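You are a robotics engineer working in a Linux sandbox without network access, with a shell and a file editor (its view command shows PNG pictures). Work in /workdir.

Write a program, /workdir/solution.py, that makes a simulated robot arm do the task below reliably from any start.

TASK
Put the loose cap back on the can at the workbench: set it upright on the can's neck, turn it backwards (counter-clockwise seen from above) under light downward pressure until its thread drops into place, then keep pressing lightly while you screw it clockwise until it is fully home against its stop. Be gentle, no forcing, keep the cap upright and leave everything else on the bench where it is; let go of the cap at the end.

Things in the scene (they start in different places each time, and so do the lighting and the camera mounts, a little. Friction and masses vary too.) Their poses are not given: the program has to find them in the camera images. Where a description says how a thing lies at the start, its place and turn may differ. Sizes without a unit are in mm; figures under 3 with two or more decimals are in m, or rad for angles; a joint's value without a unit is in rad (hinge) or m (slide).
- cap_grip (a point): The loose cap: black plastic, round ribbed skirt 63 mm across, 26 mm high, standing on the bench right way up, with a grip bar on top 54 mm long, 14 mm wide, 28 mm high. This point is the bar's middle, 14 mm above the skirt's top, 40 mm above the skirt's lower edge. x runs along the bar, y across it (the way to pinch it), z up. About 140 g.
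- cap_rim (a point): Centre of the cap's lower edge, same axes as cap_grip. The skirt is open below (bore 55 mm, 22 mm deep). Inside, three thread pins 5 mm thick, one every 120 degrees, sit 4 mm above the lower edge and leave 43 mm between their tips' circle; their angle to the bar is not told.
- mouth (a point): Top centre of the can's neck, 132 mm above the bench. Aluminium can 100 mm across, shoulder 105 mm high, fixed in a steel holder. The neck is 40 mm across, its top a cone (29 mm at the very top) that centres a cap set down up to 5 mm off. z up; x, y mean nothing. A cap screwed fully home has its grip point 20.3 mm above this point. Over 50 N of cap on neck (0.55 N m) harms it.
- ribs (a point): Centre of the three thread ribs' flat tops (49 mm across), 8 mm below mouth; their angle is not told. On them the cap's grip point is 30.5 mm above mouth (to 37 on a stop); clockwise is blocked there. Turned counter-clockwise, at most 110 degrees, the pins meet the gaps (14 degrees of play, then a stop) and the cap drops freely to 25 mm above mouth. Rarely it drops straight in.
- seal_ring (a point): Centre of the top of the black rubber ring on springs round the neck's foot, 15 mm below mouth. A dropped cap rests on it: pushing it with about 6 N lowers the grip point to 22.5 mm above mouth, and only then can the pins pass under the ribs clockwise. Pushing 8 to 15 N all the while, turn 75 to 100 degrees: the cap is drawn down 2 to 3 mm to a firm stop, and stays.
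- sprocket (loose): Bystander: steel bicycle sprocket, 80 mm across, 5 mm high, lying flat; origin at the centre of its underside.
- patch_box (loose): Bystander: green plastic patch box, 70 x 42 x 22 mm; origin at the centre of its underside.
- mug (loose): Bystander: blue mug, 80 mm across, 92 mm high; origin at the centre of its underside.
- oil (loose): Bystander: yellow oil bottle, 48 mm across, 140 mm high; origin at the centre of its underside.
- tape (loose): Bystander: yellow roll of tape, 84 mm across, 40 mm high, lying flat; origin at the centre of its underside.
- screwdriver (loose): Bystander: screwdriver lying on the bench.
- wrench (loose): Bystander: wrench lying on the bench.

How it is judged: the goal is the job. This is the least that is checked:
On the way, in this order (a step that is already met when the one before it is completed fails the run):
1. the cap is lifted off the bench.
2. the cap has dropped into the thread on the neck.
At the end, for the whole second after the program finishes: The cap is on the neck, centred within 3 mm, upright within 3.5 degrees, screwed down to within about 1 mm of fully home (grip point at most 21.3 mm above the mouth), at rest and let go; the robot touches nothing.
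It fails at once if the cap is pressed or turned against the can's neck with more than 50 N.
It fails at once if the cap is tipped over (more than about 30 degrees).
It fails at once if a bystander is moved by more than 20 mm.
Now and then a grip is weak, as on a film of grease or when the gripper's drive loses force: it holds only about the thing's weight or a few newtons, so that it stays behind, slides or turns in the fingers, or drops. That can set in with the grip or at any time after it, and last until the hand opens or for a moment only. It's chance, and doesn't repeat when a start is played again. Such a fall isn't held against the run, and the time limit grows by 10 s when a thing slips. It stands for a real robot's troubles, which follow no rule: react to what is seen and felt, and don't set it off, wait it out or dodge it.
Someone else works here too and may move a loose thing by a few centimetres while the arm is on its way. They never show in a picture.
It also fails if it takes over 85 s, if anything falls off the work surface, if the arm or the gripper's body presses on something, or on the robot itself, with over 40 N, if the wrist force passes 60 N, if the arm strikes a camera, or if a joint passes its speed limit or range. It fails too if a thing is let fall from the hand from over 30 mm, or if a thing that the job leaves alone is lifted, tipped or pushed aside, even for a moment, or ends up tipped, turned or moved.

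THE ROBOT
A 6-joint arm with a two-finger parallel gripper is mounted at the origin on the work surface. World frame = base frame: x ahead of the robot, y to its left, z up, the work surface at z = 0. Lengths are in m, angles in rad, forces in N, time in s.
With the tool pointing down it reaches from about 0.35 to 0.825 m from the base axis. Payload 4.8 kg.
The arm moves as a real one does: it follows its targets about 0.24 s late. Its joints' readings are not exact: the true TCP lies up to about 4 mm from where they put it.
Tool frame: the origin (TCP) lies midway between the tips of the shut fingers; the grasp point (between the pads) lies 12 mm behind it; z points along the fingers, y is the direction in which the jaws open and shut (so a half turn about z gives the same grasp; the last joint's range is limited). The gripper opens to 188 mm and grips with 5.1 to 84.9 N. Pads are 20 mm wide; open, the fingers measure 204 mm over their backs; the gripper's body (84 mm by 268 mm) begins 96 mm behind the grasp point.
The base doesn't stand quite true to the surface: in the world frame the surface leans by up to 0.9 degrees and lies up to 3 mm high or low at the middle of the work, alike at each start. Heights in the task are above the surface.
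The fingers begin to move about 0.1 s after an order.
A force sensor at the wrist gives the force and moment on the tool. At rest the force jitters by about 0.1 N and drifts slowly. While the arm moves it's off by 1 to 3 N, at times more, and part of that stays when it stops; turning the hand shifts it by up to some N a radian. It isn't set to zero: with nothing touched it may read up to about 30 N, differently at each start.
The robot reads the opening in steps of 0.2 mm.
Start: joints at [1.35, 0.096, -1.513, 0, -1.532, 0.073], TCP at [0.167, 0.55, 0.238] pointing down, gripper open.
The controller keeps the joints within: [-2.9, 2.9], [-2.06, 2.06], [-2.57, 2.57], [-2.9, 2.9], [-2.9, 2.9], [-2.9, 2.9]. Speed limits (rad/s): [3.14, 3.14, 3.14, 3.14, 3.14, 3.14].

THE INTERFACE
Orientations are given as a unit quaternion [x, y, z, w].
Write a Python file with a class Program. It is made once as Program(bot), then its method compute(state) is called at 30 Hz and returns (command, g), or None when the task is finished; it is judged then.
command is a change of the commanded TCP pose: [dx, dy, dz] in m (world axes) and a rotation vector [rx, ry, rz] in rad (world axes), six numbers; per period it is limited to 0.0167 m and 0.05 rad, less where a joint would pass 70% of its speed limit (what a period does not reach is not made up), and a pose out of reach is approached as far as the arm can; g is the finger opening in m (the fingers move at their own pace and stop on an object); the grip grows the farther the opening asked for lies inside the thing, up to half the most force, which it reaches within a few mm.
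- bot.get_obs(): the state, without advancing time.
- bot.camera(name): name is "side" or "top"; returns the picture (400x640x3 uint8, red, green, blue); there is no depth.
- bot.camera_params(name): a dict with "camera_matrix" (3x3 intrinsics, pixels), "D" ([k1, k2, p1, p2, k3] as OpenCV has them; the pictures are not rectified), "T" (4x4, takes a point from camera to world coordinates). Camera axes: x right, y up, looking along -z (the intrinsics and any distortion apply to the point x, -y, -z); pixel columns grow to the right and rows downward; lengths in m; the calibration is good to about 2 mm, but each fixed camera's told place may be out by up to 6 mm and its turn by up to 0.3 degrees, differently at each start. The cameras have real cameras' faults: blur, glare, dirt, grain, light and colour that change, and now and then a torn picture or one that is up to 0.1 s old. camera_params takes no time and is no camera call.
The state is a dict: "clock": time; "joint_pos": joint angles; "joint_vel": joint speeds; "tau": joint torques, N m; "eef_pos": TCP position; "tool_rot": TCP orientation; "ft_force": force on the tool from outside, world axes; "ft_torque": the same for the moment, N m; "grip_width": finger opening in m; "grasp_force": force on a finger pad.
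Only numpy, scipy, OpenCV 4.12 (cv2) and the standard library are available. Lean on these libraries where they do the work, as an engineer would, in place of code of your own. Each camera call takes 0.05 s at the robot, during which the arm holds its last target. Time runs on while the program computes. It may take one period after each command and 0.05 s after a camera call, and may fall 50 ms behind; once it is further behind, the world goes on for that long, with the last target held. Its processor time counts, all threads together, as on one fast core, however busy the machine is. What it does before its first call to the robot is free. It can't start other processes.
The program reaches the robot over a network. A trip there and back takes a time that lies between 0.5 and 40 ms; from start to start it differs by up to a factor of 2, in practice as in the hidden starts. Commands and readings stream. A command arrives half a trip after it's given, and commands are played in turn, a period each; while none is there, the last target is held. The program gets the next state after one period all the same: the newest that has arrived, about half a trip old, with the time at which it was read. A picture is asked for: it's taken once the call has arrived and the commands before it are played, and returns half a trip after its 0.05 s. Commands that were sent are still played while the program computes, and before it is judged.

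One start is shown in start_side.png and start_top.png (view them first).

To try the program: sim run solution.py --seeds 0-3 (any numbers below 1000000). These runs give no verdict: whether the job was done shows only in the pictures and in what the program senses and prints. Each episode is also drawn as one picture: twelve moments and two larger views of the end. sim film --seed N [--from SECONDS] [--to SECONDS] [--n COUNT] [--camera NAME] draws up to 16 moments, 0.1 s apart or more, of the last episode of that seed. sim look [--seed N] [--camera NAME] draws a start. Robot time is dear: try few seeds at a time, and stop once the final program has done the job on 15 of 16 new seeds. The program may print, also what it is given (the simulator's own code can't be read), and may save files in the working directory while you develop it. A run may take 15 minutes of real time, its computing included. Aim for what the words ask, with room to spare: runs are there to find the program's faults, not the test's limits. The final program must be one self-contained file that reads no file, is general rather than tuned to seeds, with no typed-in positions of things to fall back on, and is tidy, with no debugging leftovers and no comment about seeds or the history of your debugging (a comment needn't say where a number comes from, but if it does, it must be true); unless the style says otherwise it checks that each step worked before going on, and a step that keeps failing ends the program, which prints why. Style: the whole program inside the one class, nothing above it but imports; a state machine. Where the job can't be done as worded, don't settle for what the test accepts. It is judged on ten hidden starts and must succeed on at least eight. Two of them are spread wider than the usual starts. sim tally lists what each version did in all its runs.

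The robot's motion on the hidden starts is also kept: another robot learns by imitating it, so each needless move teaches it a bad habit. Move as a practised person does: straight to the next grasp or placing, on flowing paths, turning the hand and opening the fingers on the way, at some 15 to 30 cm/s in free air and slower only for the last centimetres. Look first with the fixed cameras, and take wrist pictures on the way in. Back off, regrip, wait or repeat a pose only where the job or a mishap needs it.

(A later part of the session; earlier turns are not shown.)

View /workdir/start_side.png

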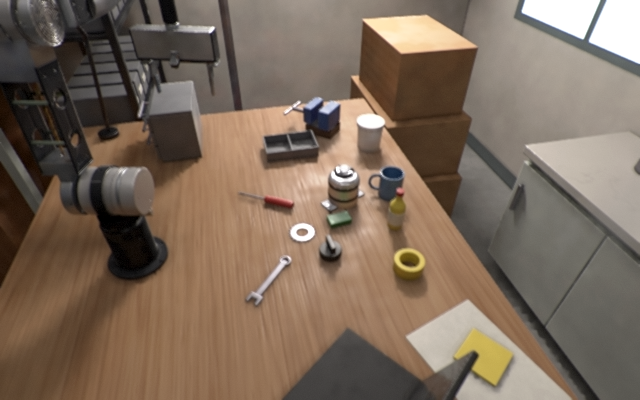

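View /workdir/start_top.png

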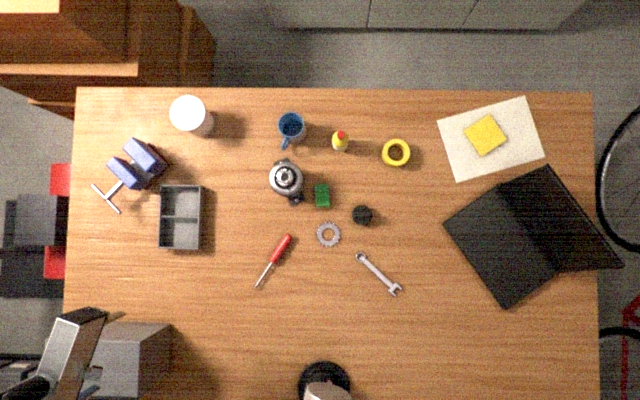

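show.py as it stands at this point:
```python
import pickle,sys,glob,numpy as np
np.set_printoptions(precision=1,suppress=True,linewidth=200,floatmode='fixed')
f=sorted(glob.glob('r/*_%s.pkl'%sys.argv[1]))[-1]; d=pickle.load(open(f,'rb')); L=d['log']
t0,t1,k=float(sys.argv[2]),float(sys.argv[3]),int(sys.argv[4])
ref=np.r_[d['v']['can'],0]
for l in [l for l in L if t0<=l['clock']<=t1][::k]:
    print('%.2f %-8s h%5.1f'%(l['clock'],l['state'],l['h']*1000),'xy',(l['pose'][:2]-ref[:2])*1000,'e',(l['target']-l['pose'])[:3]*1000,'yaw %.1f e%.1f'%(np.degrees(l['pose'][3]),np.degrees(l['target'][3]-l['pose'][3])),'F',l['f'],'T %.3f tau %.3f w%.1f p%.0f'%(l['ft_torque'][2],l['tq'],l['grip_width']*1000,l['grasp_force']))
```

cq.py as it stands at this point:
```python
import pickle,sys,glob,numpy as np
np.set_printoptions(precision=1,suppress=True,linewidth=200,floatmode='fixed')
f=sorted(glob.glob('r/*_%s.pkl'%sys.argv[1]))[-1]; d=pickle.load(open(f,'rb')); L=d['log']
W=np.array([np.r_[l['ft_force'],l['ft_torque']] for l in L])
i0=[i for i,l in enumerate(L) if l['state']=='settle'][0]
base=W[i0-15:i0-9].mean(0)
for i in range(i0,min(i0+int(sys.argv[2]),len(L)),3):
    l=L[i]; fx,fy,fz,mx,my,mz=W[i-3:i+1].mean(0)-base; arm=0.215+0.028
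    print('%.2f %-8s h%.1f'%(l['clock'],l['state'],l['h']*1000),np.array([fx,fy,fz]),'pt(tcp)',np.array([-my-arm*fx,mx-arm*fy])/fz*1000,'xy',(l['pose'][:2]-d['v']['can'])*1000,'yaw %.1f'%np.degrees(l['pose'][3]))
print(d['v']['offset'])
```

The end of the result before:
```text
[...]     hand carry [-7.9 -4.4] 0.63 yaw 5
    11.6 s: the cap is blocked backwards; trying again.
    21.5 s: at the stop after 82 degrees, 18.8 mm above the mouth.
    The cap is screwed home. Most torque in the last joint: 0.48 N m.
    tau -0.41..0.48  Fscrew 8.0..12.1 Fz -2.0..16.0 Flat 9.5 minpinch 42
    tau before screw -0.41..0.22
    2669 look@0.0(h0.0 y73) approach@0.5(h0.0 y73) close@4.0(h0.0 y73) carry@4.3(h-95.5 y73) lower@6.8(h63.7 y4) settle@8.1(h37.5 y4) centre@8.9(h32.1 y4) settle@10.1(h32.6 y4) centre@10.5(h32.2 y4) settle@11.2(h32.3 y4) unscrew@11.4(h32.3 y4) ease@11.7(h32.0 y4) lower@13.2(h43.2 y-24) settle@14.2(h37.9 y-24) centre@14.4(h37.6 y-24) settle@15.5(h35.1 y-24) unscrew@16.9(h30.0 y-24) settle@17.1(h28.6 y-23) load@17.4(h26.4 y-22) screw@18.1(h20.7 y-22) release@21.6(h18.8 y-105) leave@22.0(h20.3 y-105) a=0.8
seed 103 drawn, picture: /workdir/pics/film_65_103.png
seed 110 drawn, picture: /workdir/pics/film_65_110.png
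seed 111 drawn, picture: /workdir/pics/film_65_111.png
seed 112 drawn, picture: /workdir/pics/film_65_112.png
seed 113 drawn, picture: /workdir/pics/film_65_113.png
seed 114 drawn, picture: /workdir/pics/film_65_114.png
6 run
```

```bash
cd /workdir && python3 show.py 2669 7.9 17.4 3; python3 cq.py 2669 240
```

```bash
cd /workdir && python3 show.py 3883 8.2 10.9 2; python3 show.py 20534 15.6 17.3 1
```

```text
7.92 lower    h 38.3 xy [1.4 1.7] e [ 0.1  0.1 -2.8] yaw 4.2 e-0.1 F [0.6 0.6 0.1] T -0.054 tau 0.147 w13.7 p42
8.02 lower    h 37.8 xy [1.4 1.7] e [ 0.1  0.2 -3.5] yaw 4.2 e-0.1 F [0.2 0.8 2.5] T -0.055 tau 0.137 w13.7 p42
8.12 settle   h 37.3 xy [1.4 1.7] e [ 0.1  0.2 -1.9] yaw 4.2 e-0.1 F [0.4 0.9 5.5] T -0.072 tau 0.131 w13.7 p42
8.22 settle   h 35.4 xy [1.0 1.8] e [ 0.6  0.1 -0.6] yaw 4.2 e-0.1 F [-0.0  0.8  0.9] T -0.059 tau 0.138 w13.7 p42
8.32 settle   h 34.7 xy [0.8 2.0] e [ 0.7 -0.1 -1.0] yaw 4.2 e-0.1 F [0.2 1.7 0.3] T -0.091 tau 0.114 w13.7 p42
8.42 settle   h 34.5 xy [0.9 2.0] e [ 0.7  0.0 -1.5] yaw 4.2 e-0.1 F [-0.6  2.2  1.3] T -0.099 tau 0.108 w13.7 p42
8.52 settle   h 33.9 xy [0.9 2.1] e [ 0.5  0.1 -1.5] yaw 4.2 e-0.1 F [-0.9  2.1  1.4] T -0.120 tau 0.090 w13.7 p42
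8.62 settle   h 33.2 xy [0.9 2.1] e [ 0.5  0.2 -1.4] yaw 4.2 e-0.1 F [-0.9  2.3  1.6] T -0.134 tau 0.093 w13.7 p42
8.72 settle   h 32.7 xy [0.9 2.1] e [ 0.4  0.3 -1.3] yaw 4.2 e-0.1 F [-1.4  2.4  2.6] T -0.130 tau 0.122 w13.7 p42
8.82 settle   h 32.3 xy [0.9 2.1] e [ 0.3  0.5 -1.2] yaw 4.2 e-0.1 F [-1.8  2.6  2.9] T -0.135 tau 0.077 w13.7 p42
8.92 settle   h 32.1 xy [1.0 2.1] e [ 0.1  0.5 -1.1] yaw 4.2 e-0.1 F [-2.0  2.2  4.7] T -0.130 tau 0.103 w13.7 p42
9.02 centre   h 32.0 xy [1.0 2.2] e [-0.8  0.8 -1.0] yaw 4.2 e-0.1 F [-2.7  2.2  7.3] T -0.119 tau 0.092 w13.7 p42
9.12 centre   h 32.0 xy [1.1 2.2] e [-1.7  1.0 -0.4] yaw 4.2 e-0.1 F [-2.6  2.2  9.9] T -0.119 tau 0.094 w13.7 p42
9.22 centre   h 31.9 xy [1.1 2.2] e [-2.5  1.3  0.6] yaw 4.2 e-0.1 F [-2.5  2.0 13.3] T -0.124 tau 0.096 w13.7 p42
9.32 centre   h 31.9 xy [1.1 2.2] e [-3.4  1.6  1.8] yaw 4.2 e-0.1 F [-1.9  2.1 16.0] T -0.130 tau 0.095 w13.7 p42
9.42 centre   h 32.0 xy [1.0 2.2] e [-4.2  1.8  2.5] yaw 4.2 e-0.1 F [-0.3  1.3 13.3] T -0.115 tau 0.101 w13.7 p42
9.52 centre   h 32.1 xy [0.8 2.3] e [-4.9  2.0  2.4] yaw 4.2 e-0.1 F [ 1.0  0.5 10.2] T -0.129 tau 0.095 w13.7 p42
9.62 centre   h 32.2 xy [0.7 2.3] e [-5.6  2.2  2.4] yaw 4.2 e-0.1 F [0.8 0.5 7.9] T -0.133 tau 0.103 w13.7 p42
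9.72 centre   h 32.2 xy [0.7 2.3] e [-6.4  2.5  2.3] yaw 4.2 e-0.1 F [1.0 0.4 7.0] T -0.140 tau 0.108 w13.7 p42
9.82 centre   h 32.3 xy [0.6 2.4] e [-7.2  2.7  2.3] yaw 4.2 e-0.1 F [0.9 0.6 6.5] T -0.131 tau 0.107 w13.7 p42
9.92 centre   h 32.4 xy [0.4 2.5] e [-7.9  2.9  2.2] yaw 4.2 e-0.1 F [2.3 0.1 5.9] T -0.152 tau 0.102 w13.7 p42
10.02 centre   h 32.5 xy [-0.5  3.3] e [-7.8  2.3  1.6] yaw 4.2 e-0.1 F [5.0 1.2 2.2] T -0.209 tau 0.008 w13.7 p42
10.12 settle   h 32.7 xy [-1.1  3.9] e [-1.2  0.3  0.3] yaw 4.3 e-0.2 F [ 8.6 -2.4 -1.2] T -0.036 tau 0.011 w13.7 p42
10.22 settle   h 32.8 xy [-1.1  3.9] e [-0.4  0.1 -1.0] yaw 4.3 e-0.2 F [ 9.1 -2.1 -0.1] T -0.044 tau 0.053 w13.7 p42
10.32 settle   h 32.8 xy [-0.9  3.9] e [ 0.2 -0.1 -1.5] yaw 4.3 e-0.2 F [ 7.3 -1.8  2.1] T -0.078 tau 0.096 w13.7 p42
10.42 settle   h 32.4 xy [-0.6  3.6] e [ 0.0  0.2 -1.1] yaw 4.3 e-0.2 F [ 3.8 -0.6  5.0] T -0.152 tau 0.054 w13.7 p42
10.52 centre   h 32.2 xy [-0.5  3.5] e [-0.3  0.4 -0.9] yaw 4.2 e-0.1 F [ 3.4 -0.1  6.7] T -0.186 tau 0.020 w13.7 p42
10.62 centre   h 32.2 xy [-0.4  3.5] e [-1.2  0.9 -0.6] yaw 4.2 e-0.1 F [ 2.4 -0.0  8.4] T -0.199 tau 0.037 w13.7 p42
10.72 centre   h 32.1 xy [-0.4  3.5] e [-2.1  1.3 -0.3] yaw 4.2 e-0.1 F [ 2.2 -0.1  8.6] T -0.197 tau 0.015 w13.7 p42
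10.82 centre   h 32.1 xy [-0.3  3.5] e [-2.9  1.7 -0.2] yaw 4.2 e-0.1 F [2.2 0.0 8.6] T -0.182 tau 0.023 w13.7 p42
10.92 centre   h 32.1 xy [-0.3  3.5] e [-3.7  2.0 -0.1] yaw 4.2 e-0.1 F [ 2.3 -0.0  8.9] T -0.185 tau 0.026 w13.7 p42
11.02 centre   h 32.1 xy [-0.3  3.5] e [-4.5  2.4 -0.0] yaw 4.2 e-0.1 F [2.3 0.0 8.7] T -0.181 tau 0.040 w13.7 p42
11.12 centre   h 32.2 xy [-0.4  3.5] e [-5.2  2.8 -0.1] yaw 4.2 e-0.1 F [ 3.4 -0.8  8.0] T -0.171 tau 0.041 w13.7 p42
11.22 centre   h 32.3 xy [-0.6  3.6] e [ 0.0  0.0 -0.2] yaw 4.2 e-0.1 F [ 6.8 -2.4  5.5] T -0.131 tau 0.066 w13.7 p42
11.32 settle   h 32.3 xy [-0.8  3.7] e [ 0.9 -0.4 -0.7] yaw 4.2 e-0.1 F [ 8.2 -2.7  5.0] T -0.096 tau 0.067 w13.7 p42
11.42 settle   h 32.3 xy [-0.8  3.7] e [ 1.6 -0.6 -0.9] yaw 4.2 e-0.1 F [ 7.6 -2.6  4.9] T -0.093 tau -0.054 w13.7 p42
11.52 unscrew  h 32.2 xy [-0.4  3.6] e [ 1.4 -0.5 -0.7] yaw 4.2 e0.8 F [ 2.7 -1.1  7.5] T -0.143 tau -0.181 w13.7 p42
11.62 unscrew  h 32.1 xy [-0.2  3.5] e [ 1.2 -0.5 -0.5] yaw 4.3 e-1.9 F [ 1.6 -0.4  9.2] T -0.235 tau -0.361 w13.7 p42
11.72 ease     h 32.0 xy [-0.1  3.5] e [-0.1  0.0  3.4] yaw 4.6 e-2.2 F [ 0.5 -0.3  9.9] T -0.252 tau -0.131 w13.7 p42
11.82 ease     h 32.0 xy [-0.1  3.4] e [-0.1  0.1 10.6] yaw 4.0 e-1.6 F [ 0.6 -1.0  8.4] T -0.106 tau 0.095 w13.7 p42
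11.92 ease     h 32.3 xy [-0.3  3.5] e [ 0.1  0.1 11.7] yaw 3.6 e-1.2 F [ 2.9 -2.6  0.6] T -0.042 tau 0.158 w13.7 p42
12.02 ease     h 35.3 xy [-1.3  4.3] e [ 1.1 -0.7  8.7] yaw 3.3 e-0.9 F [1.1 0.2 1.7] T -0.045 tau 0.159 w13.7 p42
12.12 ease     h 37.2 xy [-2.8  4.7] e [ 2.6 -1.1  6.8] yaw 3.0 e-0.6 F [ 0.5  0.8 -0.3] T -0.064 tau 0.135 w13.7 p42
12.22 ease     h 39.3 xy [-2.1  4.5] e [ 1.9 -1.0  4.7] yaw 2.8 e-0.4 F [0.4 1.2 0.0] T -0.072 tau 0.139 w13.7 p42
12.32 ease     h 41.3 xy [-1.2  4.2] e [ 1.0 -0.9  2.8] yaw 2.7 e-6.0 F [0.5 0.9 0.7] T -0.062 tau 0.144 w13.7 p42
12.42 ease     h 42.4 xy [-0.8  4.1] e [ 0.6 -1.0  1.6] yaw 1.5 e-10.6 F [-0.0  0.7  0.5] T -0.047 tau 0.152 w13.7 p42
12.52 ease     h 42.9 xy [-0.6  4.0] e [ 0.3 -1.2  1.2] yaw -1.5 e-13.3 F [ 0.3  0.7 -0.3] T -0.053 tau 0.160 w13.7 p42
12.62 ease     h 42.9 xy [-0.6  4.0] e [ 0.2 -1.4  1.1] yaw -5.8 e-14.7 F [-0.7  0.7 -0.1] T -0.058 tau 0.156 w13.7 p42
12.72 ease     h 43.0 xy [-0.5  3.9] e [ 0.1 -1.6  1.1] yaw -10.9 e-13.3 F [0.0 0.4 0.1] T -0.056 tau 0.152 w13.7 p42
12.82 ease     h 43.0 xy [-0.5  3.9] e [ 0.1 -1.5  1.0] yaw -16.3 e-7.9 F [0.4 1.0 0.3] T -0.084 tau 0.143 w13.7 p42
12.92 ease     h 43.0 xy [-0.5  3.9] e [ 0.1 -1.5  1.0] yaw -20.4 e-3.9 F [-0.1  0.8  0.1] T -0.084 tau 0.139 w13.7 p42
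13.02 ease     h 43.1 xy [-0.4  3.9] e [ 0.0 -1.5  1.0] yaw -22.5 e-1.8 F [0.4 0.7 0.3] T -0.066 tau 0.146 w13.7 p42
13.12 ease     h 43.1 xy [-0.4  3.9] e [-0.0 -1.5  0.9] yaw -23.4 e-0.8 F [ 0.6  0.7 -0.0] T -0.069 tau 0.140 w13.7 p42
13.22 lower    h 43.2 xy [-0.3  3.8] e [-0.1 -1.4 -0.3] yaw -23.8 e-0.4 F [-0.2  0.2 -0.1] T -0.065 tau 0.148 w13.7 p42
13.32 lower    h 43.3 xy [-0.4  3.5] e [ 0.0 -1.1 -1.5] yaw -24.0 e-0.2 F [-0.3  0.1 -0.0] T -0.070 tau 0.150 w13.7 p42
13.42 lower    h 43.3 xy [-0.5  3.3] e [ 0.1 -1.0 -2.6] yaw -24.0 e-0.2 F [-0.3  0.2  0.1] T -0.061 tau 0.139 w13.7 p42
13.52 lower    h 43.3 xy [-0.5  2.9] e [ 0.1 -0.6 -3.7] yaw -24.1 e-0.1 F [-0.5 -0.2 -0.0] T -0.066 tau 0.137 w13.7 p42
13.62 lower    h 43.3 xy [0.4 2.4] e [-0.8 -0.1 -4.8] yaw -24.1 e-0.1 F [-0.6 -0.1 -0.0] T -0.079 tau 0.143 w13.7 p42
13.72 lower    h 43.1 xy [1.1 1.8] e [-1.5  0.6 -5.7] yaw -24.1 e-0.1 F [-0.1  0.2  0.7] T -0.065 tau 0.133 w13.7 p42
13.82 lower    h 41.5 xy [0.6 1.9] e [-0.9  0.4 -5.2] yaw -24.1 e-0.1 F [-0.2 -0.0 -0.2] T -0.069 tau 0.106 w13.7 p42
13.92 lower    h 40.1 xy [0.2 2.0] e [-0.6  0.3 -4.9] yaw -24.1 e-0.1 F [-0.3 -0.4 -0.1] T -0.071 tau 0.095 w13.7 p42
14.02 lower    h 38.9 xy [0.1 2.0] e [-0.4  0.3 -4.8] yaw -24.1 e-0.1 F [-0.4 -0.1  0.1] T -0.068 tau 0.068 w13.7 p42
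14.12 lower    h 38.1 xy [0.0 2.0] e [-0.4  0.3 -5.1] yaw -24.1 e-0.1 F [-0.0 -0.2  0.7] T -0.068 tau 0.068 w13.7 p42
14.22 settle   h 37.9 xy [0.0 2.0] e [-0.4  0.3 -2.1] yaw -24.1 e-0.1 F [ 0.1 -0.0  5.1] T -0.075 tau 0.044 w13.7 p42
14.32 settle   h 37.7 xy [0.1 1.9] e [-0.4  0.4 -1.8] yaw -24.1 e-0.1 F [0.2 0.1 9.2] T -0.068 tau 0.020 w13.7 p42
14.42 centre   h 37.6 xy [0.0 1.9] e [-0.6  0.6 -1.7] yaw -24.1 e-0.1 F [ 0.2 -0.1  8.4] T -0.074 tau 0.006 w13.7 p42
14.52 centre   h 37.6 xy [0.0 1.9] e [-1.1  1.3 -1.6] yaw -24.1 e-0.1 F [ 0.2 -0.1  8.5] T -0.077 tau 0.038 w13.7 p42
14.62 centre   h 37.6 xy [0.0 1.9] e [-1.6  2.1 -1.5] yaw -24.1 e-0.1 F [0.2 0.0 8.6] T -0.068 tau 0.104 w13.7 p42
14.72 centre   h 37.6 xy [0.0 1.9] e [-2.2  2.8 -1.4] yaw -24.2 e-0.1 F [ 0.0 -0.3  8.7] T -0.062 tau 0.143 w13.7 p42
14.82 centre   h 37.5 xy [0.0 1.9] e [-2.7  3.6 -0.9] yaw -24.2 e-0.0 F [ 0.4 -0.2 10.8] T -0.066 tau 0.138 w13.7 p42
14.92 centre   h 37.4 xy [-0.0  1.8] e [-3.2  4.3  0.2] yaw -24.3 e0.0 F [ 0.5  0.3 13.2] T -0.080 tau 0.135 w13.7 p42
15.02 centre   h 37.4 xy [-0.1  1.8] e [-3.6  5.1  0.8] yaw -24.3 e0.1 F [ 0.6  0.2 12.3] T -0.084 tau 0.126 w13.7 p42
15.12 centre   h 37.5 xy [-0.1  1.9] e [-4.1  5.7  0.9] yaw -24.4 e0.1 F [ 0.3  0.2 10.8] T -0.080 tau 0.126 w13.7 p42
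15.22 centre   h 37.7 xy [-0.2  2.0] e [-4.5  6.4  0.8] yaw -24.4 e0.2 F [ 0.8 -0.5  9.4] T -0.076 tau 0.113 w13.7 p42
15.32 centre   h 37.7 xy [-0.9  2.4] e [-4.4  6.7  0.8] yaw -24.4 e0.2 F [ 0.6 -1.1  8.0] T -0.079 tau 0.132 w13.7 p42
15.42 centre   h 37.5 xy [-1.6  3.0] e [-4.2  6.8  1.0] yaw -24.4 e0.2 F [ 0.8 -1.2  6.7] T -0.067 tau 0.134 w13.7 p42
15.52 settle   h 35.1 xy [-5.2  5.3] e [0.3 0.8 2.4] yaw -24.4 e0.1 F [-0.6 -0.2 -1.3] T -0.069 tau 0.148 w13.7 p42
15.62 settle   h 35.9 xy [-6.3  6.7] e [ 1.4 -0.6  0.4] yaw -24.3 e0.1 F [ 0.2  0.4 -0.1] T -0.070 tau -0.003 w13.7 p42
15.72 settle   h 35.9 xy [-6.4  6.5] e [ 1.5 -0.4 -0.5] yaw -24.2 e0.0 F [-0.3 -0.3 -0.3] T -0.059 tau -0.142 w13.7 p42
15.82 settle   h 35.9 xy [-6.4  6.5] e [ 1.5 -0.3 -1.3] yaw -24.2 e-0.1 F [-0.3 -0.5 -0.2] T -0.063 tau -0.141 w13.7 p42
15.92 settle   h 35.9 xy [-6.0  6.3] e [ 1.1 -0.2 -2.2] yaw -24.1 e-0.1 F [-0.3 -0.3 -0.0] T -0.061 tau -0.141 w13.7 p42
16.02 settle   h 35.9 xy [-5.1  6.0] e [ 0.2  0.1 -2.9] yaw -24.1 e-0.1 F [-0.5 -0.1  0.2] T -0.062 tau -0.152 w13.7 p42
16.12 settle   h 35.2 xy [-4.9  6.0] e [ 0.0  0.1 -3.0] yaw -24.1 e-0.1 F [-0.2 -0.2  0.1] T -0.067 tau -0.145 w13.7 p42
16.22 settle   h 34.6 xy [-4.8  6.2] e [-0.1 -0.1 -3.1] yaw -24.1 e-0.1 F [-0.1 -0.1  0.0] T -0.061 tau -0.142 w13.7 p42
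16.32 settle   h 34.0 xy [-4.7  6.2] e [-0.2 -0.1 -3.2] yaw -24.1 e-0.1 F [-0.6 -0.1  0.2] T -0.067 tau -0.140 w13.7 p42
16.42 settle   h 33.4 xy [-4.6  6.2] e [-0.2 -0.1 -3.4] yaw -24.1 e-0.1 F [-0.3 -0.1  0.2] T -0.063 tau -0.142 w13.7 p42
16.52 settle   h 32.8 xy [-4.6  6.2] e [-0.3 -0.1 -3.6] yaw -24.1 e-0.1 F [-0.6  0.1  0.0] T -0.061 tau -0.140 w13.7 p42
16.62 settle   h 31.4 xy [-4.7  6.2] e [-0.2 -0.1 -3.0] yaw -24.1 e-0.1 F [-0.4  0.1 -0.1] T -0.065 tau -0.144 w13.7 p42
16.72 settle   h 30.4 xy [-4.7  6.5] e [-0.2 -0.3 -2.6] yaw -24.1 e-0.1 F [-0.4  0.1  0.7] T -0.064 tau -0.133 w13.7 p42
16.82 settle   h 30.1 xy [-4.6  6.4] e [-0.2 -0.3 -2.5] yaw -24.1 e-0.1 F [-0.3  0.6  3.9] T -0.064 tau -0.140 w13.7 p42
16.92 unscrew  h 29.9 xy [-4.6  6.4] e [-0.3 -0.3 -2.3] yaw -24.1 e0.4 F [-0.1  0.9  7.0] T -0.068 tau -0.142 w13.7 p42
17.02 unscrew  h 29.2 xy [-4.3  6.1] e [-0.6  0.1 -1.5] yaw -23.9 e1.2 F [-0.4  0.5  5.1] T -0.059 tau -0.142 w13.7 p42
17.12 settle   h 28.5 xy [-4.0  5.3] e [-0.9  0.9 -1.7] yaw -23.2 e0.8 F [-0.9 -1.7  5.0] T 0.132 tau 0.010 w13.7 p42
17.22 settle   h 28.2 xy [-4.0  5.0] e [-0.9  1.0 -2.3] yaw -22.8 e0.4 F [-1.0 -1.9  5.4] T 0.162 tau 0.048 w13.7 p42
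17.32 settle   h 27.0 xy [-3.9  5.0] e [-1.1  0.9 -2.1] yaw -22.4 e0.1 F [-0.9 -2.2  3.4] T 0.198 tau 0.069 w13.7 p42
8.08 settle   h37.5 [0.1 0.0 3.1] pt(tcp) [-20.6  23.7] xy [1.4 1.7] yaw 4.2
8.18 settle   h36.6 [-0.2  0.2  4.5] pt(tcp) [-20.4  14.6] xy [1.2 1.7] yaw 4.3
8.28 settle   h34.7 [-0.2  0.4 -0.1] pt(tcp) [112.1 336.8] xy [0.8 2.1] yaw 4.2
8.38 settle   h34.6 [-0.3  1.0  0.3] pt(tcp) [-191.0 -100.7] xy [0.8 2.0] yaw 4.2
8.48 settle   h34.1 [-0.9  1.4  1.0] pt(tcp) [-41.9 -44.6] xy [0.9 2.0] yaw 4.2
8.58 settle   h33.5 [-1.1  1.5  1.1] pt(tcp) [-58.9  31.2] xy [0.9 2.1] yaw 4.2
8.68 settle   h32.9 [-1.4  1.6  1.5] pt(tcp) [-49.4  32.1] xy [0.9 2.1] yaw 4.2
8.78 settle   h32.5 [-1.7  1.9  2.5] pt(tcp) [-44.5  20.4] xy [1.0 2.1] yaw 4.2
8.88 settle   h32.1 [-1.9  1.8  3.0] pt(tcp) [-53.4  14.1] xy [1.0 2.1] yaw 4.2
8.98 centre   h32.0 [-2.5  1.4  5.3] pt(tcp) [-47.2   5.4] xy [1.0 2.2] yaw 4.2
9.08 centre   h32.0 [-2.9  1.4  7.8] pt(tcp) [-39.7   3.8] xy [1.1 2.1] yaw 4.2
9.18 centre   h32.0 [-2.8  1.4 10.7] pt(tcp) [-33.0   4.0] xy [1.1 2.2] yaw 4.2
9.28 centre   h31.9 [-2.6  1.4 13.9] pt(tcp) [-24.9   2.0] xy [1.1 2.2] yaw 4.2
9.38 centre   h32.0 [-1.5  1.2 14.8] pt(tcp) [-26.6  -0.9] xy [1.0 2.2] yaw 4.2
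9.48 centre   h32.1 [-0.1  0.3 12.0] pt(tcp) [-24.7  -1.3] xy [0.9 2.3] yaw 4.2
9.58 centre   h32.2 [ 0.7 -0.1  8.9] pt(tcp) [-23.1  -3.7] xy [0.8 2.3] yaw 4.2
9.68 centre   h32.2 [ 0.7 -0.4  7.2] pt(tcp) [-28.0   0.3] xy [0.7 2.3] yaw 4.2
9.78 centre   h32.3 [ 0.7 -0.3  6.6] pt(tcp) [-30.3  -4.3] xy [0.6 2.3] yaw 4.2
9.88 centre   h32.3 [ 0.8 -0.2  6.1] pt(tcp) [-29.2  -8.9] xy [0.5 2.4] yaw 4.2
9.98 centre   h32.4 [ 3.0 -0.4  4.5] pt(tcp) [-30.0 -13.4] xy [-0.1  2.9] yaw 4.2
10.08 settle   h32.6 [ 5.9 -0.9  0.6] pt(tcp) [  22.4 -248.8] xy [-1.0  3.9] yaw 4.3
10.18 settle   h32.8 [ 8.6 -3.0 -1.3] pt(tcp) [-139.7   98.8] xy [-1.1  3.9] yaw 4.3
10.28 settle   h32.8 [ 8.6 -2.8 -0.0] pt(tcp) [-4244.3  2385.9] xy [-1.0  3.9] yaw 4.3
10.38 settle   h32.6 [ 5.6 -2.0  3.0] pt(tcp) [ 24.8 -45.9] xy [-0.7  3.8] yaw 4.3
10.48 settle   h32.3 [ 3.5 -1.1  5.3] pt(tcp) [  2.3 -10.4] xy [-0.5  3.5] yaw 4.2
10.58 centre   h32.2 [ 2.8 -0.8  6.9] pt(tcp) [ 6.5 -4.4] xy [-0.4  3.5] yaw 4.2
10.68 centre   h32.1 [ 2.0 -0.8  8.2] pt(tcp) [5.1 1.1] xy [-0.3  3.5] yaw 4.2
10.78 centre   h32.1 [ 1.9 -0.8  8.3] pt(tcp) [ 1.4 -2.7] xy [-0.3  3.5] yaw 4.2
10.88 centre   h32.1 [ 2.0 -0.7  8.4] pt(tcp) [-0.6 -5.5] xy [-0.3  3.5] yaw 4.2
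10.98 centre   h32.1 [ 2.1 -0.8  8.5] pt(tcp) [-3.5 -4.4] xy [-0.3  3.5] yaw 4.2
11.08 centre   h32.2 [ 2.2 -0.9  8.2] pt(tcp) [-4.1 -4.8] xy [-0.4  3.5] yaw 4.2
11.18 centre   h32.2 [ 4.3 -2.1  6.8] pt(tcp) [ 4.0 -9.6] xy [-0.6  3.6] yaw 4.2
11.28 settle   h32.3 [ 7.2 -3.5  4.7] pt(tcp) [ 22.8 -18.6] xy [-0.8  3.7] yaw 4.2
11.38 settle   h32.3 [ 7.9 -3.4  4.6] pt(tcp) [ 21.9 -37.1] xy [-0.8  3.7] yaw 4.2
11.48 unscrew  h32.2 [ 5.6 -2.7  5.5] pt(tcp) [ 15.7 -24.7] xy [-0.5  3.7] yaw 4.2
11.58 unscrew  h32.1 [ 2.1 -1.5  7.7] pt(tcp) [-11.7 -11.6] xy [-0.3  3.6] yaw 4.2
11.68 ease     h32.0 [ 1.0 -1.1  9.1] pt(tcp) [-24.9  -4.1] xy [-0.1  3.5] yaw 4.5
11.78 ease     h32.0 [ 0.1 -1.0  9.4] pt(tcp) [-17.3  -0.4] xy [-0.1  3.5] yaw 4.3
11.88 ease     h32.2 [ 1.0 -2.3  5.8] pt(tcp) [-13.2   3.1] xy [-0.2  3.4] yaw 3.6
11.98 ease     h34.1 [ 2.7 -2.9 -0.5] pt(tcp) [ -69.4 -146.4] xy [-0.8  4.0] yaw 3.5
12.08 ease     h36.6 [ 0.5 -0.3  0.6] pt(tcp) [28.0 33.1] xy [-2.6  4.5] yaw 3.0
12.18 ease     h38.5 [ 0.1  0.1 -0.5] pt(tcp) [ 87.0 104.0] xy [-2.5  4.5] yaw 2.8
12.28 ease     h40.7 [ 0.2  0.3 -0.2] pt(tcp) [202.2 443.6] xy [-1.5  4.2] yaw 2.7
12.38 ease     h42.1 [0.0 0.2 0.2] pt(tcp) [ -16.6 -384.1] xy [-0.9  4.0] yaw 2.1
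12.48 ease     h42.8 [ 0.0 -0.0 -0.1] pt(tcp) [ -50.1 -125.6] xy [-0.6  4.0] yaw -0.3
12.58 ease     h42.9 [-0.4  0.1 -0.6] pt(tcp) [-178.8   14.2] xy [-0.6  4.0] yaw -4.3
12.68 ease     h43.0 [-0.6 -0.1 -0.5] pt(tcp) [-309.5  -91.4] xy [-0.5  4.0] yaw -9.2
12.78 ease     h43.0 [-0.1 -0.3 -0.0] pt(tcp) [-1229.1 -2631.5] xy [-0.5  3.9] yaw -14.6
12.88 ease     h43.0 [ 0.0  0.1 -0.0] pt(tcp) [-355.8 -314.3] xy [-0.5  3.9] yaw -19.3
12.98 ease     h43.1 [-0.0 -0.1 -0.2] pt(tcp) [-160.9 -286.8] xy [-0.4  3.9] yaw -21.9
13.08 ease     h43.1 [ 0.1  0.0 -0.3] pt(tcp) [   9.0 -129.9] xy [-0.4  3.9] yaw -23.2
13.18 lower    h43.2 [ 0.2  0.0 -0.3] pt(tcp) [  60.0 -129.2] xy [-0.3  3.9] yaw -23.7
13.28 lower    h43.3 [-0.1  0.1 -0.3] pt(tcp) [-152.5  -35.7] xy [-0.4  3.5] yaw -23.9
13.38 lower    h43.3 [-0.2  0.2 -0.2] pt(tcp) [-426.5  -30.4] xy [-0.5  3.4] yaw -24.0
13.48 lower    h43.3 [-0.2  0.1 -0.2] pt(tcp) [-394.4  -84.0] xy [-0.6  3.1] yaw -24.1
13.58 lower    h43.3 [-0.5 -0.1 -0.3] pt(tcp) [-487.1 -265.2] xy [0.1 2.6] yaw -24.1
13.68 lower    h43.3 [-0.3 -0.0 -0.1] pt(tcp) [-1225.0  -545.6] xy [1.0 1.9] yaw -24.1
13.78 lower    h42.0 [ 0.1 -0.0  0.1] pt(tcp) [125.7 313.7] xy [0.8 1.9] yaw -24.1
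13.88 lower    h40.6 [-0.1 -0.2 -0.4] pt(tcp) [-113.4 -264.8] xy [0.4 1.9] yaw -24.1
13.98 lower    h39.3 [-0.2 -0.2 -0.3] pt(tcp) [-255.4 -338.9] xy [0.1 2.0] yaw -24.1
14.08 lower    h38.3 [-0.1 -0.1 -0.2] pt(tcp) [-245.4 -457.1] xy [0.0 2.0] yaw -24.1
14.18 lower    h38.0 [ 0.1 -0.1  2.0] pt(tcp) [-11.9  65.4] xy [0.0 2.0] yaw -24.1
14.28 settle   h37.7 [0.2 0.0 6.7] pt(tcp) [-7.4 27.6] xy [0.1 1.9] yaw -24.1
14.38 settle   h37.6 [ 0.5 -0.0  8.6] pt(tcp) [-10.5  26.0] xy [0.1 1.9] yaw -24.1
14.48 centre   h37.6 [ 0.3 -0.1  8.2] pt(tcp) [-5.1 29.4] xy [0.1 1.9] yaw -24.1
14.58 centre   h37.6 [ 0.4 -0.1  8.3] pt(tcp) [-7.5 30.3] xy [0.1 1.9] yaw -24.1
14.68 centre   h37.6 [ 0.4 -0.1  8.4] pt(tcp) [-7.8 29.7] xy [0.1 1.9] yaw -24.1
14.78 centre   h37.6 [ 0.4 -0.2  9.0] pt(tcp) [-5.3 30.4] xy [0.0 1.9] yaw -24.2
14.88 centre   h37.4 [ 0.6  0.1 11.6] pt(tcp) [-5.5 25.9] xy [0.0 1.8] yaw -24.2
14.98 centre   h37.4 [ 0.7  0.2 12.6] pt(tcp) [-6.9 24.7] xy [-0.1  1.8] yaw -24.3
15.08 centre   h37.5 [ 0.6  0.1 11.6] pt(tcp) [-4.9 27.0] xy [-0.1  1.9] yaw -24.3
15.18 centre   h37.6 [ 0.4  0.1 10.2] pt(tcp) [-3.0 23.9] xy [-0.2  1.9] yaw -24.4
15.28 centre   h37.7 [ 1.0 -0.8  8.6] pt(tcp) [-3.6 25.7] xy [-0.6  2.2] yaw -24.4
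15.38 centre   h37.6 [ 0.8 -1.3  7.4] pt(tcp) [ 3.3 30.5] xy [-1.3  2.8] yaw -24.4
15.48 centre   h35.7 [ 0.7 -0.7  2.9] pt(tcp) [-9.1 52.9] xy [-3.7  4.5] yaw -24.4
15.58 settle   h35.6 [-0.3 -0.1 -1.2] pt(tcp) [-83.8 -78.4] xy [-6.5  6.6] yaw -24.3
15.68 settle   h35.9 [ 0.1  0.1 -0.4] pt(tcp) [ -67.0 -189.9] xy [-6.4  6.6] yaw -24.3
15.78 settle   h35.9 [-0.1 -0.4 -0.4] pt(tcp) [-181.5 -360.8] xy [-6.4  6.4] yaw -24.2
15.88 settle   h35.9 [-0.1 -0.4 -0.4] pt(tcp) [-151.1 -318.6] xy [-6.3  6.3] yaw -24.1
15.98 settle   h35.9 [-0.2 -0.2 -0.3] pt(tcp) [-326.5 -384.8] xy [-5.4  6.1] yaw -24.1
0.0008388493885413974
```

```text
8.20 lower    h 37.6 xy [-11.5  12.6] e [ 0.1  0.0 -3.3] yaw -46.1 e-0.1 F [-0.1  0.8  1.8] T 0.108 tau 0.143 w13.7 p42
8.27 lower    h 37.4 xy [-11.5  12.6] e [ 0.1  0.0 -2.0] yaw -46.1 e-0.1 F [-0.2  1.1  3.9] T 0.107 tau 0.138 w13.7 p42
8.33 settle   h 37.2 xy [-11.5  12.6] e [ 0.1  0.0 -1.9] yaw -46.1 e-0.1 F [-0.3  1.5  5.9] T 0.102 tau 0.157 w13.7 p42
8.40 settle   h 37.0 xy [-11.5  12.6] e [ 0.1  0.0 -1.7] yaw -46.1 e-0.1 F [-0.4  1.2  7.4] T 0.086 tau 0.154 w13.7 p42
8.47 settle   h 36.9 xy [-11.5  12.6] e [ 0.1  0.1 -1.6] yaw -46.1 e-0.1 F [-0.3  1.4  7.8] T 0.101 tau 0.136 w13.7 p42
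8.53 centre   h 36.8 xy [-11.5  12.6] e [ 0.0 -0.5 -1.6] yaw -46.1 e-0.1 F [-0.1  1.4  7.8] T 0.111 tau 0.154 w13.7 p42
8.60 centre   h 36.8 xy [-11.5  12.6] e [-0.0 -1.1 -1.6] yaw -46.1 e-0.1 F [-0.1  1.4  7.6] T 0.109 tau 0.148 w13.7 p42
8.67 centre   h 36.8 xy [-11.5  12.6] e [-0.1 -1.7 -1.6] yaw -46.1 e-0.1 F [-0.3  1.3  7.6] T 0.107 tau 0.086 w13.7 p42
8.73 centre   h 36.8 xy [-11.5  12.6] e [-0.2 -2.3 -1.6] yaw -46.1 e-0.1 F [-0.2  1.6  7.4] T 0.100 tau -0.015 w13.7 p42
8.80 centre   h 36.8 xy [-11.5  12.6] e [-0.2 -2.9 -1.6] yaw -46.1 e-0.1 F [-0.3  1.5  7.3] T 0.097 tau -0.168 w13.7 p42
8.87 centre   h 36.8 xy [-11.5  12.5] e [-0.2 -3.5 -1.6] yaw -46.1 e-0.1 F [-0.3  1.6  7.4] T 0.107 tau -0.143 w13.7 p42
8.93 centre   h 36.8 xy [-11.5  12.6] e [-0.3 -4.1 -1.6] yaw -46.0 e-0.2 F [-0.3  1.5  7.5] T 0.101 tau -0.146 w13.7 p42
9.00 centre   h 36.8 xy [-11.6  12.5] e [-0.3 -4.7 -1.6] yaw -46.0 e-0.3 F [-0.3  1.6  7.7] T 0.099 tau -0.143 w13.7 p42
9.07 centre   h 36.8 xy [-11.6  12.5] e [-0.3 -5.3 -1.6] yaw -45.9 e-0.3 F [-0.1  1.6  7.6] T 0.103 tau -0.155 w13.7 p42
9.13 centre   h 36.7 xy [-11.6  12.6] e [-0.4 -5.9 -1.4] yaw -45.8 e-0.4 F [-0.3  1.7  8.9] T 0.103 tau -0.148 w13.7 p42
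9.20 centre   h 36.6 xy [-11.7  12.6] e [-0.4 -6.5 -1.1] yaw -45.8 e-0.4 F [-0.3  1.6  9.0] T 0.107 tau -0.152 w13.7 p42
9.27 centre   h 36.6 xy [-11.7  12.6] e [-0.4 -7.1 -0.9] yaw -45.7 e-0.5 F [-0.0  1.5  9.5] T 0.101 tau -0.159 w13.7 p42
9.33 centre   h 36.6 xy [-11.7  12.5] e [-0.4 -7.6 -0.7] yaw -45.7 e-0.5 F [-0.2  2.4  9.9] T 0.102 tau -0.135 w13.7 p42
9.40 centre   h 36.3 xy [-11.7  11.8] e [-0.5 -7.6 -0.4] yaw -45.6 e-0.6 F [0.1 1.5 5.7] T 0.105 tau -0.133 w13.7 p42
9.47 settle   h 34.3 xy [-12.0  11.0] e [ 0.1 -1.5  0.9] yaw -45.7 e-0.6 F [ 0.1  1.7 -2.1] T 0.176 tau -0.078 w13.7 p42
9.53 settle   h 34.7 xy [-12.6  10.6] e [ 0.6 -1.0 -0.3] yaw -45.7 e-0.5 F [-0.2  2.5  0.6] T 0.188 tau -0.047 w13.7 p42
9.60 settle   h 34.6 xy [-12.6  10.5] e [ 0.6 -0.8 -0.8] yaw -45.7 e-0.5 F [-0.2  3.5  1.2] T 0.181 tau 0.244 w13.7 p42
9.67 settle   h 34.6 xy [-12.6  10.6] e [ 0.6 -0.6 -1.3] yaw -45.8 e-0.4 F [-0.2  3.6  1.2] T 0.181 tau 0.243 w13.7 p42
9.73 settle   h 34.5 xy [-12.6  10.6] e [ 0.6 -0.5 -1.4] yaw -45.9 e-0.3 F [-0.1  3.9  2.3] T 0.189 tau 0.263 w13.7 p42
9.80 settle   h 33.9 xy [-12.6  10.7] e [ 0.6 -0.4 -1.2] yaw -45.9 e-0.3 F [-0.3  4.4  2.5] T 0.252 tau 0.325 w13.7 p42
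9.87 settle   h 33.4 xy [-12.6  10.8] e [ 0.6 -0.2 -0.9] yaw -46.0 e-0.2 F [-0.3  4.7  2.5] T 0.308 tau 0.386 w13.7 p42
9.93 settle   h 32.9 xy [-12.6  10.8] e [ 0.6 -0.0 -0.7] yaw -46.0 e-0.2 F [-0.2  4.9  2.5] T 0.318 tau 0.414 w13.7 p42
10.00 settle   h 32.5 xy [-12.6  10.8] e [ 0.5  0.2 -0.6] yaw -46.1 e-0.2 F [-0.3  4.8  2.7] T 0.328 tau 0.423 w13.7 p42
10.07 settle   h 32.2 xy [-12.6  10.8] e [ 0.5  0.4 -0.6] yaw -46.1 e-0.1 F [-0.3  5.1  2.8] T 0.351 tau 0.437 w13.7 p42
10.13 settle   h 32.0 xy [-12.5  10.9] e [ 0.4  0.6 -0.5] yaw -46.1 e-0.1 F [-0.7  5.3  3.7] T 0.345 tau 0.450 w13.7 p42
10.20 centre   h 31.9 xy [-12.5  10.9] e [ 0.4  0.5 -0.5] yaw -46.2 e-0.1 F [-1.4  5.8  5.5] T 0.343 tau 0.450 w13.7 p42
10.27 centre   h 31.9 xy [-12.5  10.9] e [ 0.0  0.0 -0.4] yaw -46.2 e-0.0 F [-1.9  6.4  6.9] T 0.368 tau 0.453 w13.7 p42
10.33 ease     h 31.9 xy [-12.5  10.9] e [0.0 0.0 0.3] yaw -46.2 e2.9 F [-1.9  6.5  7.8] T 0.361 tau 0.464 w13.7 p42
10.40 ease     h 31.8 xy [-12.5  10.9] e [0.0 0.0 3.4] yaw -46.1 e2.8 F [-2.1  6.7  8.7] T 0.280 tau 0.016 w13.7 p42
10.47 ease     h 31.8 xy [-12.6  10.7] e [0.1 0.2 8.7] yaw -45.5 e2.2 F [-2.4  5.8  9.0] T 0.208 tau -0.049 w13.7 p42
10.53 ease     h 31.8 xy [-12.6  10.5] e [ 0.1  0.4 11.8] yaw -44.9 e1.5 F [-1.8  4.7  8.3] T 0.162 tau -0.091 w13.7 p42
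10.60 ease     h 31.8 xy [-12.6  10.4] e [ 0.1  0.6 12.1] yaw -44.4 e1.0 F [-0.9  3.8  7.6] T 0.140 tau -0.108 w13.7 p42
10.67 ease     h 32.0 xy [-12.5  10.2] e [-0.0  0.7 11.9] yaw -44.0 e0.7 F [-0.4  1.8  1.9] T 0.123 tau -0.114 w13.7 p42
10.73 ease     h 33.1 xy [-12.5  10.2] e [-0.1  0.8 10.8] yaw -43.8 e0.5 F [ 0.5  1.5 -1.9] T 0.107 tau -0.139 w13.7 p42
10.80 ease     h 36.1 xy [-12.6   9.7] e [0.1 1.3 7.7] yaw -43.6 e0.3 F [-0.1  0.9 -0.8] T 0.100 tau -0.144 w13.7 p42
10.87 ease     h 38.6 xy [-12.8   9.4] e [0.2 1.6 5.3] yaw -43.5 e0.2 F [-0.1  0.6 -0.1] T 0.103 tau -0.148 w13.7 p42
15.61 screw    h 18.6 xy [-2.2  2.8] e [-0.6  1.6  0.9] yaw -80.2 e-1.9 F [-1.7 -0.6 12.7] T -0.101 tau 0.458 w13.7 p42
15.64 screw    h 18.6 xy [-2.2  2.8] e [-0.7  1.5  0.9] yaw -80.4 e-1.9 F [-1.8 -0.6 12.5] T -0.112 tau 0.452 w13.7 p42
15.68 screw    h 18.6 xy [-2.2  2.8] e [-0.7  1.5  0.9] yaw -80.6 e-1.9 F [-1.7 -0.8 12.3] T -0.119 tau 0.458 w13.7 p42
15.71 screw    h 18.7 xy [-2.2  2.8] e [-0.7  1.5  0.9] yaw -80.8 e-1.9 F [-1.4 -0.8 12.3] T -0.109 tau 0.447 w13.7 p42
15.74 screw    h 18.6 xy [-2.2  2.8] e [-0.6  1.5  0.9] yaw -81.1 e-1.9 F [-1.4 -0.9 12.6] T -0.116 tau 0.452 w13.7 p42
15.78 screw    h 18.7 xy [-2.2  2.8] e [-0.6  1.5  0.9] yaw -81.3 e-1.9 F [-1.4 -0.8 12.4] T -0.113 tau 0.462 w13.7 p42
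15.81 screw    h 18.6 xy [-2.2  2.8] e [-0.6  1.5  0.9] yaw -81.5 e-1.9 F [-1.4 -0.4 12.3] T -0.124 tau 0.448 w13.7 p42
15.84 screw    h 18.6 xy [-2.2  2.8] e [-0.6  1.5  0.9] yaw -81.8 e-1.9 F [-1.2 -0.3 12.4] T -0.118 tau 0.455 w13.7 p42
15.88 screw    h 18.6 xy [-2.2  2.8] e [-0.6  1.5  0.9] yaw -82.0 e-1.9 F [-1.1 -0.5 12.4] T -0.125 tau 0.445 w13.7 p42
15.91 screw    h 18.7 xy [-2.2  2.8] e [-0.6  1.5  0.9] yaw -82.2 e-1.9 F [-1.3 -0.5 12.2] T -0.126 tau 0.456 w13.7 p42
15.94 screw    h 18.6 xy [-2.2  2.8] e [-0.6  1.5  0.9] yaw -82.4 e-1.9 F [-1.5 -0.4 12.5] T -0.119 tau 0.456 w13.7 p42
15.97 screw    h 18.7 xy [-2.2  2.8] e [-0.6  1.5  0.9] yaw -82.7 e-1.9 F [-1.5 -0.7 13.0] T -0.122 tau 0.458 w13.7 p42
16.01 screw    h 18.7 xy [-2.2  2.8] e [-0.5  1.5  0.9] yaw -82.9 e-1.9 F [-1.2 -0.7 12.8] T -0.121 tau 0.459 w13.7 p42
16.04 screw    h 18.7 xy [-2.2  2.8] e [-0.5  1.5  0.9] yaw -83.1 e-1.9 F [-1.0 -0.6 12.5] T -0.127 tau 0.464 w13.7 p42
16.07 screw    h 18.7 xy [-2.2  2.8] e [-0.5  1.5  0.9] yaw -83.4 e-1.9 F [-1.2 -0.8 12.6] T -0.126 tau 0.447 w13.7 p42
16.11 screw    h 18.7 xy [-2.2  2.8] e [-0.5  1.5  0.9] yaw -83.6 e-1.9 F [-1.5 -0.8 12.6] T -0.126 tau 0.446 w13.7 p42
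16.14 screw    h 18.7 xy [-2.2  2.8] e [-0.5  1.5  0.9] yaw -83.8 e-1.9 F [-1.3 -0.6 12.4] T -0.131 tau 0.450 w13.7 p42
16.18 screw    h 18.7 xy [-2.2  2.8] e [-0.5  1.5  0.9] yaw -84.0 e-1.9 F [-1.4 -0.4 12.3] T -0.143 tau 0.466 w13.7 p42
16.21 screw    h 18.7 xy [-2.2  2.8] e [-0.5  1.5  0.9] yaw -84.3 e-1.9 F [-1.5 -0.6 12.4] T -0.136 tau 0.465 w13.7 p42
16.24 screw    h 18.7 xy [-2.2  2.8] e [-0.5  1.5  0.9] yaw -84.5 e-1.9 F [-1.4 -0.8 12.2] T -0.149 tau 0.446 w13.7 p42
16.27 screw    h 18.7 xy [-2.2  2.8] e [-0.5  1.4  0.9] yaw -84.7 e-1.9 F [-1.6 -0.8 11.6] T -0.129 tau 0.474 w13.7 p42
16.31 screw    h 18.7 xy [-2.2  2.8] e [-0.5  1.5  0.9] yaw -84.9 e-2.0 F [-1.7 -0.9 11.7] T -0.105 tau 0.504 w13.7 p42
16.34 screw    h 18.7 xy [-2.2  2.8] e [-0.7  1.4  0.9] yaw -85.1 e0.0 F [-1.7 -0.8 12.0] T -0.071 tau 0.559 w13.7 p42
16.38 release  h 18.7 xy [-2.2  2.8] e [-0.6  1.5  2.7] yaw -85.3 e0.2 F [-1.6 -0.7 12.4] T -0.027 tau 0.601 w13.7 p42
16.41 release  h 18.6 xy [-2.2  2.8] e [-0.6  1.5  6.2] yaw -85.5 e0.4 F [-1.5 -0.8 12.5] T 0.002 tau 0.635 w13.7 p42
16.44 release  h 18.7 xy [-2.2  2.8] e [-0.6  1.5  8.0] yaw -85.6 e0.5 F [-1.7 -1.0 12.6] T -0.012 tau 0.633 w13.7 p42
16.48 release  h 18.7 xy [-2.2  2.8] e [-0.6  1.5  8.0] yaw -85.6 e0.5 F [-1.7 -0.9 12.1] T -0.008 tau 0.552 w13.7 p42
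16.51 release  h 18.7 xy [-2.3  2.8] e [-0.6  1.5  8.0] yaw -85.6 e0.5 F [-1.1 -0.8 10.5] T -0.043 tau 0.337 w13.7 p42
16.54 release  h 18.8 xy [-2.3  2.8] e [-0.5  1.5  7.9] yaw -85.6 e0.5 F [-0.3 -0.6  8.2] T -0.066 tau 0.110 w13.7 p42
16.57 release  h 19.0 xy [-2.3  2.8] e [-0.5  1.5  7.6] yaw -85.6 e0.5 F [ 0.0 -0.6  6.8] T -0.105 tau 0.080 w13.7 p42
16.61 release  h 19.5 xy [-2.3  2.8] e [-0.5  1.5  7.2] yaw -85.5 e0.4 F [-0.1 -0.7  6.5] T -0.143 tau 0.055 w13.7 p42
16.64 release  h 19.9 xy [-2.3  2.8] e [-0.5  1.4  6.8] yaw -85.5 e0.4 F [-0.2 -0.8  5.5] T -0.181 tau 0.026 w13.7 p42
16.68 release  h 20.0 xy [-2.3  2.8] e [-0.5  1.4  6.7] yaw -85.5 e0.3 F [-0.2 -0.8  3.5] T -0.197 tau 0.022 w13.7 p42
16.71 release  h 20.1 xy [-2.3  2.8] e [-0.5  1.4  6.6] yaw -85.4 e0.3 F [-0.0 -0.7  1.1] T -0.221 tau -0.003 w13.7 p42
16.74 release  h 20.1 xy [-2.3  2.8] e [-0.5  1.4  6.5] yaw -85.4 e0.3 F [-0.1 -1.0 -1.1] T -0.238 tau -0.015 w13.7 p42
16.77 release  h 20.2 xy [-2.4  2.9] e [-0.5  1.4  6.5] yaw -85.4 e0.2 F [-0.3 -1.1 -3.2] T -0.256 tau -0.022 w13.7 p42
16.81 release  h 20.6 xy [-2.4  2.8] e [-0.4  1.4  6.1] yaw -85.6 e0.5 F [-0.4 -1.0 -2.4] T -0.417 tau -0.136 w15.6 p0
16.84 release  h 22.0 xy [-2.4  2.9] e [-0.4  1.4  4.8] yaw -85.8 e0.6 F [-0.5 -0.8  0.8] T -0.415 tau -0.153 w20.5 p0
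16.88 leave    h 22.9 xy [-2.2  3.1] e [-0.6  1.2  4.4] yaw -85.7 e0.6 F [ 0.0 -0.5  2.2] T -0.421 tau -0.144 w27.0 p0
16.91 leave    h 23.2 xy [-2.0  3.3] e [-0.8  0.9  5.3] yaw -85.6 e0.5 F [ 0.3 -0.4  2.0] T -0.403 tau -0.141 w34.2 p0
16.94 leave    h 23.4 xy [-1.9  3.5] e [-0.9  0.8  7.0] yaw -85.6 e0.4 F [ 0.4 -0.7  1.4] T -0.403 tau -0.137 w42.0 p0
16.98 leave    h 23.8 xy [-2.0  3.6] e [-0.9  0.6  9.5] yaw -85.5 e0.4 F [ 0.4 -0.7  1.6] T -0.409 tau -0.141 w47.1 p0
17.01 leave    h 24.1 xy [-2.1  3.7] e [-0.7  0.5 13.0] yaw -85.4 e0.3 F [ 0.1 -0.4  1.7] T -0.408 tau -0.146 w49.6 p0
17.04 leave    h 24.4 xy [-2.4  3.8] e [-0.5  0.5 17.4] yaw -85.4 e0.2 F [-0.1 -0.3  1.3] T -0.408 tau -0.134 w50.9 p0
17.07 leave    h 25.1 xy [-2.7  3.8] e [-0.2  0.4 22.0] yaw -85.3 e0.2 F [-0.1 -0.4  1.0] T -0.420 tau -0.144 w51.5 p0
17.11 leave    h 26.4 xy [-2.8  3.9] e [-0.0  0.3 26.6] yaw -85.3 e0.1 F [ 0.1 -0.5  1.1] T -0.396 tau -0.140 w51.7 p0
17.14 leave    h 28.1 xy [-2.9  4.0] e [ 0.0  0.2 31.0] yaw -85.2 e0.1 F [ 0.3 -0.3  0.9] T -0.401 tau -0.140 w51.9 p0
17.18 leave    h 30.5 xy [-3.0  4.1] e [ 0.1  0.1 34.9] yaw -85.2 e0.1 F [-0.1 -0.6  0.7] T -0.390 tau -0.143 w51.9 p0
17.21 leave    h 33.3 xy [-3.0  4.2] e [ 0.1  0.0 37.9] yaw -85.2 e0.1 F [-0.1 -0.9  0.4] T -0.401 tau -0.121 w51.9 p0
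17.24 leave    h 36.8 xy [-3.0  4.3] e [ 0.1 -0.1 39.7] yaw -85.2 e0.0 F [ 0.3 -1.1  0.6] T -0.397 tau -0.143 w51.9 p0
17.27 leave    h 40.9 xy [-2.9  4.4] e [ 0.1 -0.2 40.3] yaw -85.1 e0.0 F [ 0.3 -1.6  0.7] T -0.402 tau -0.143 w51.9 p0
```

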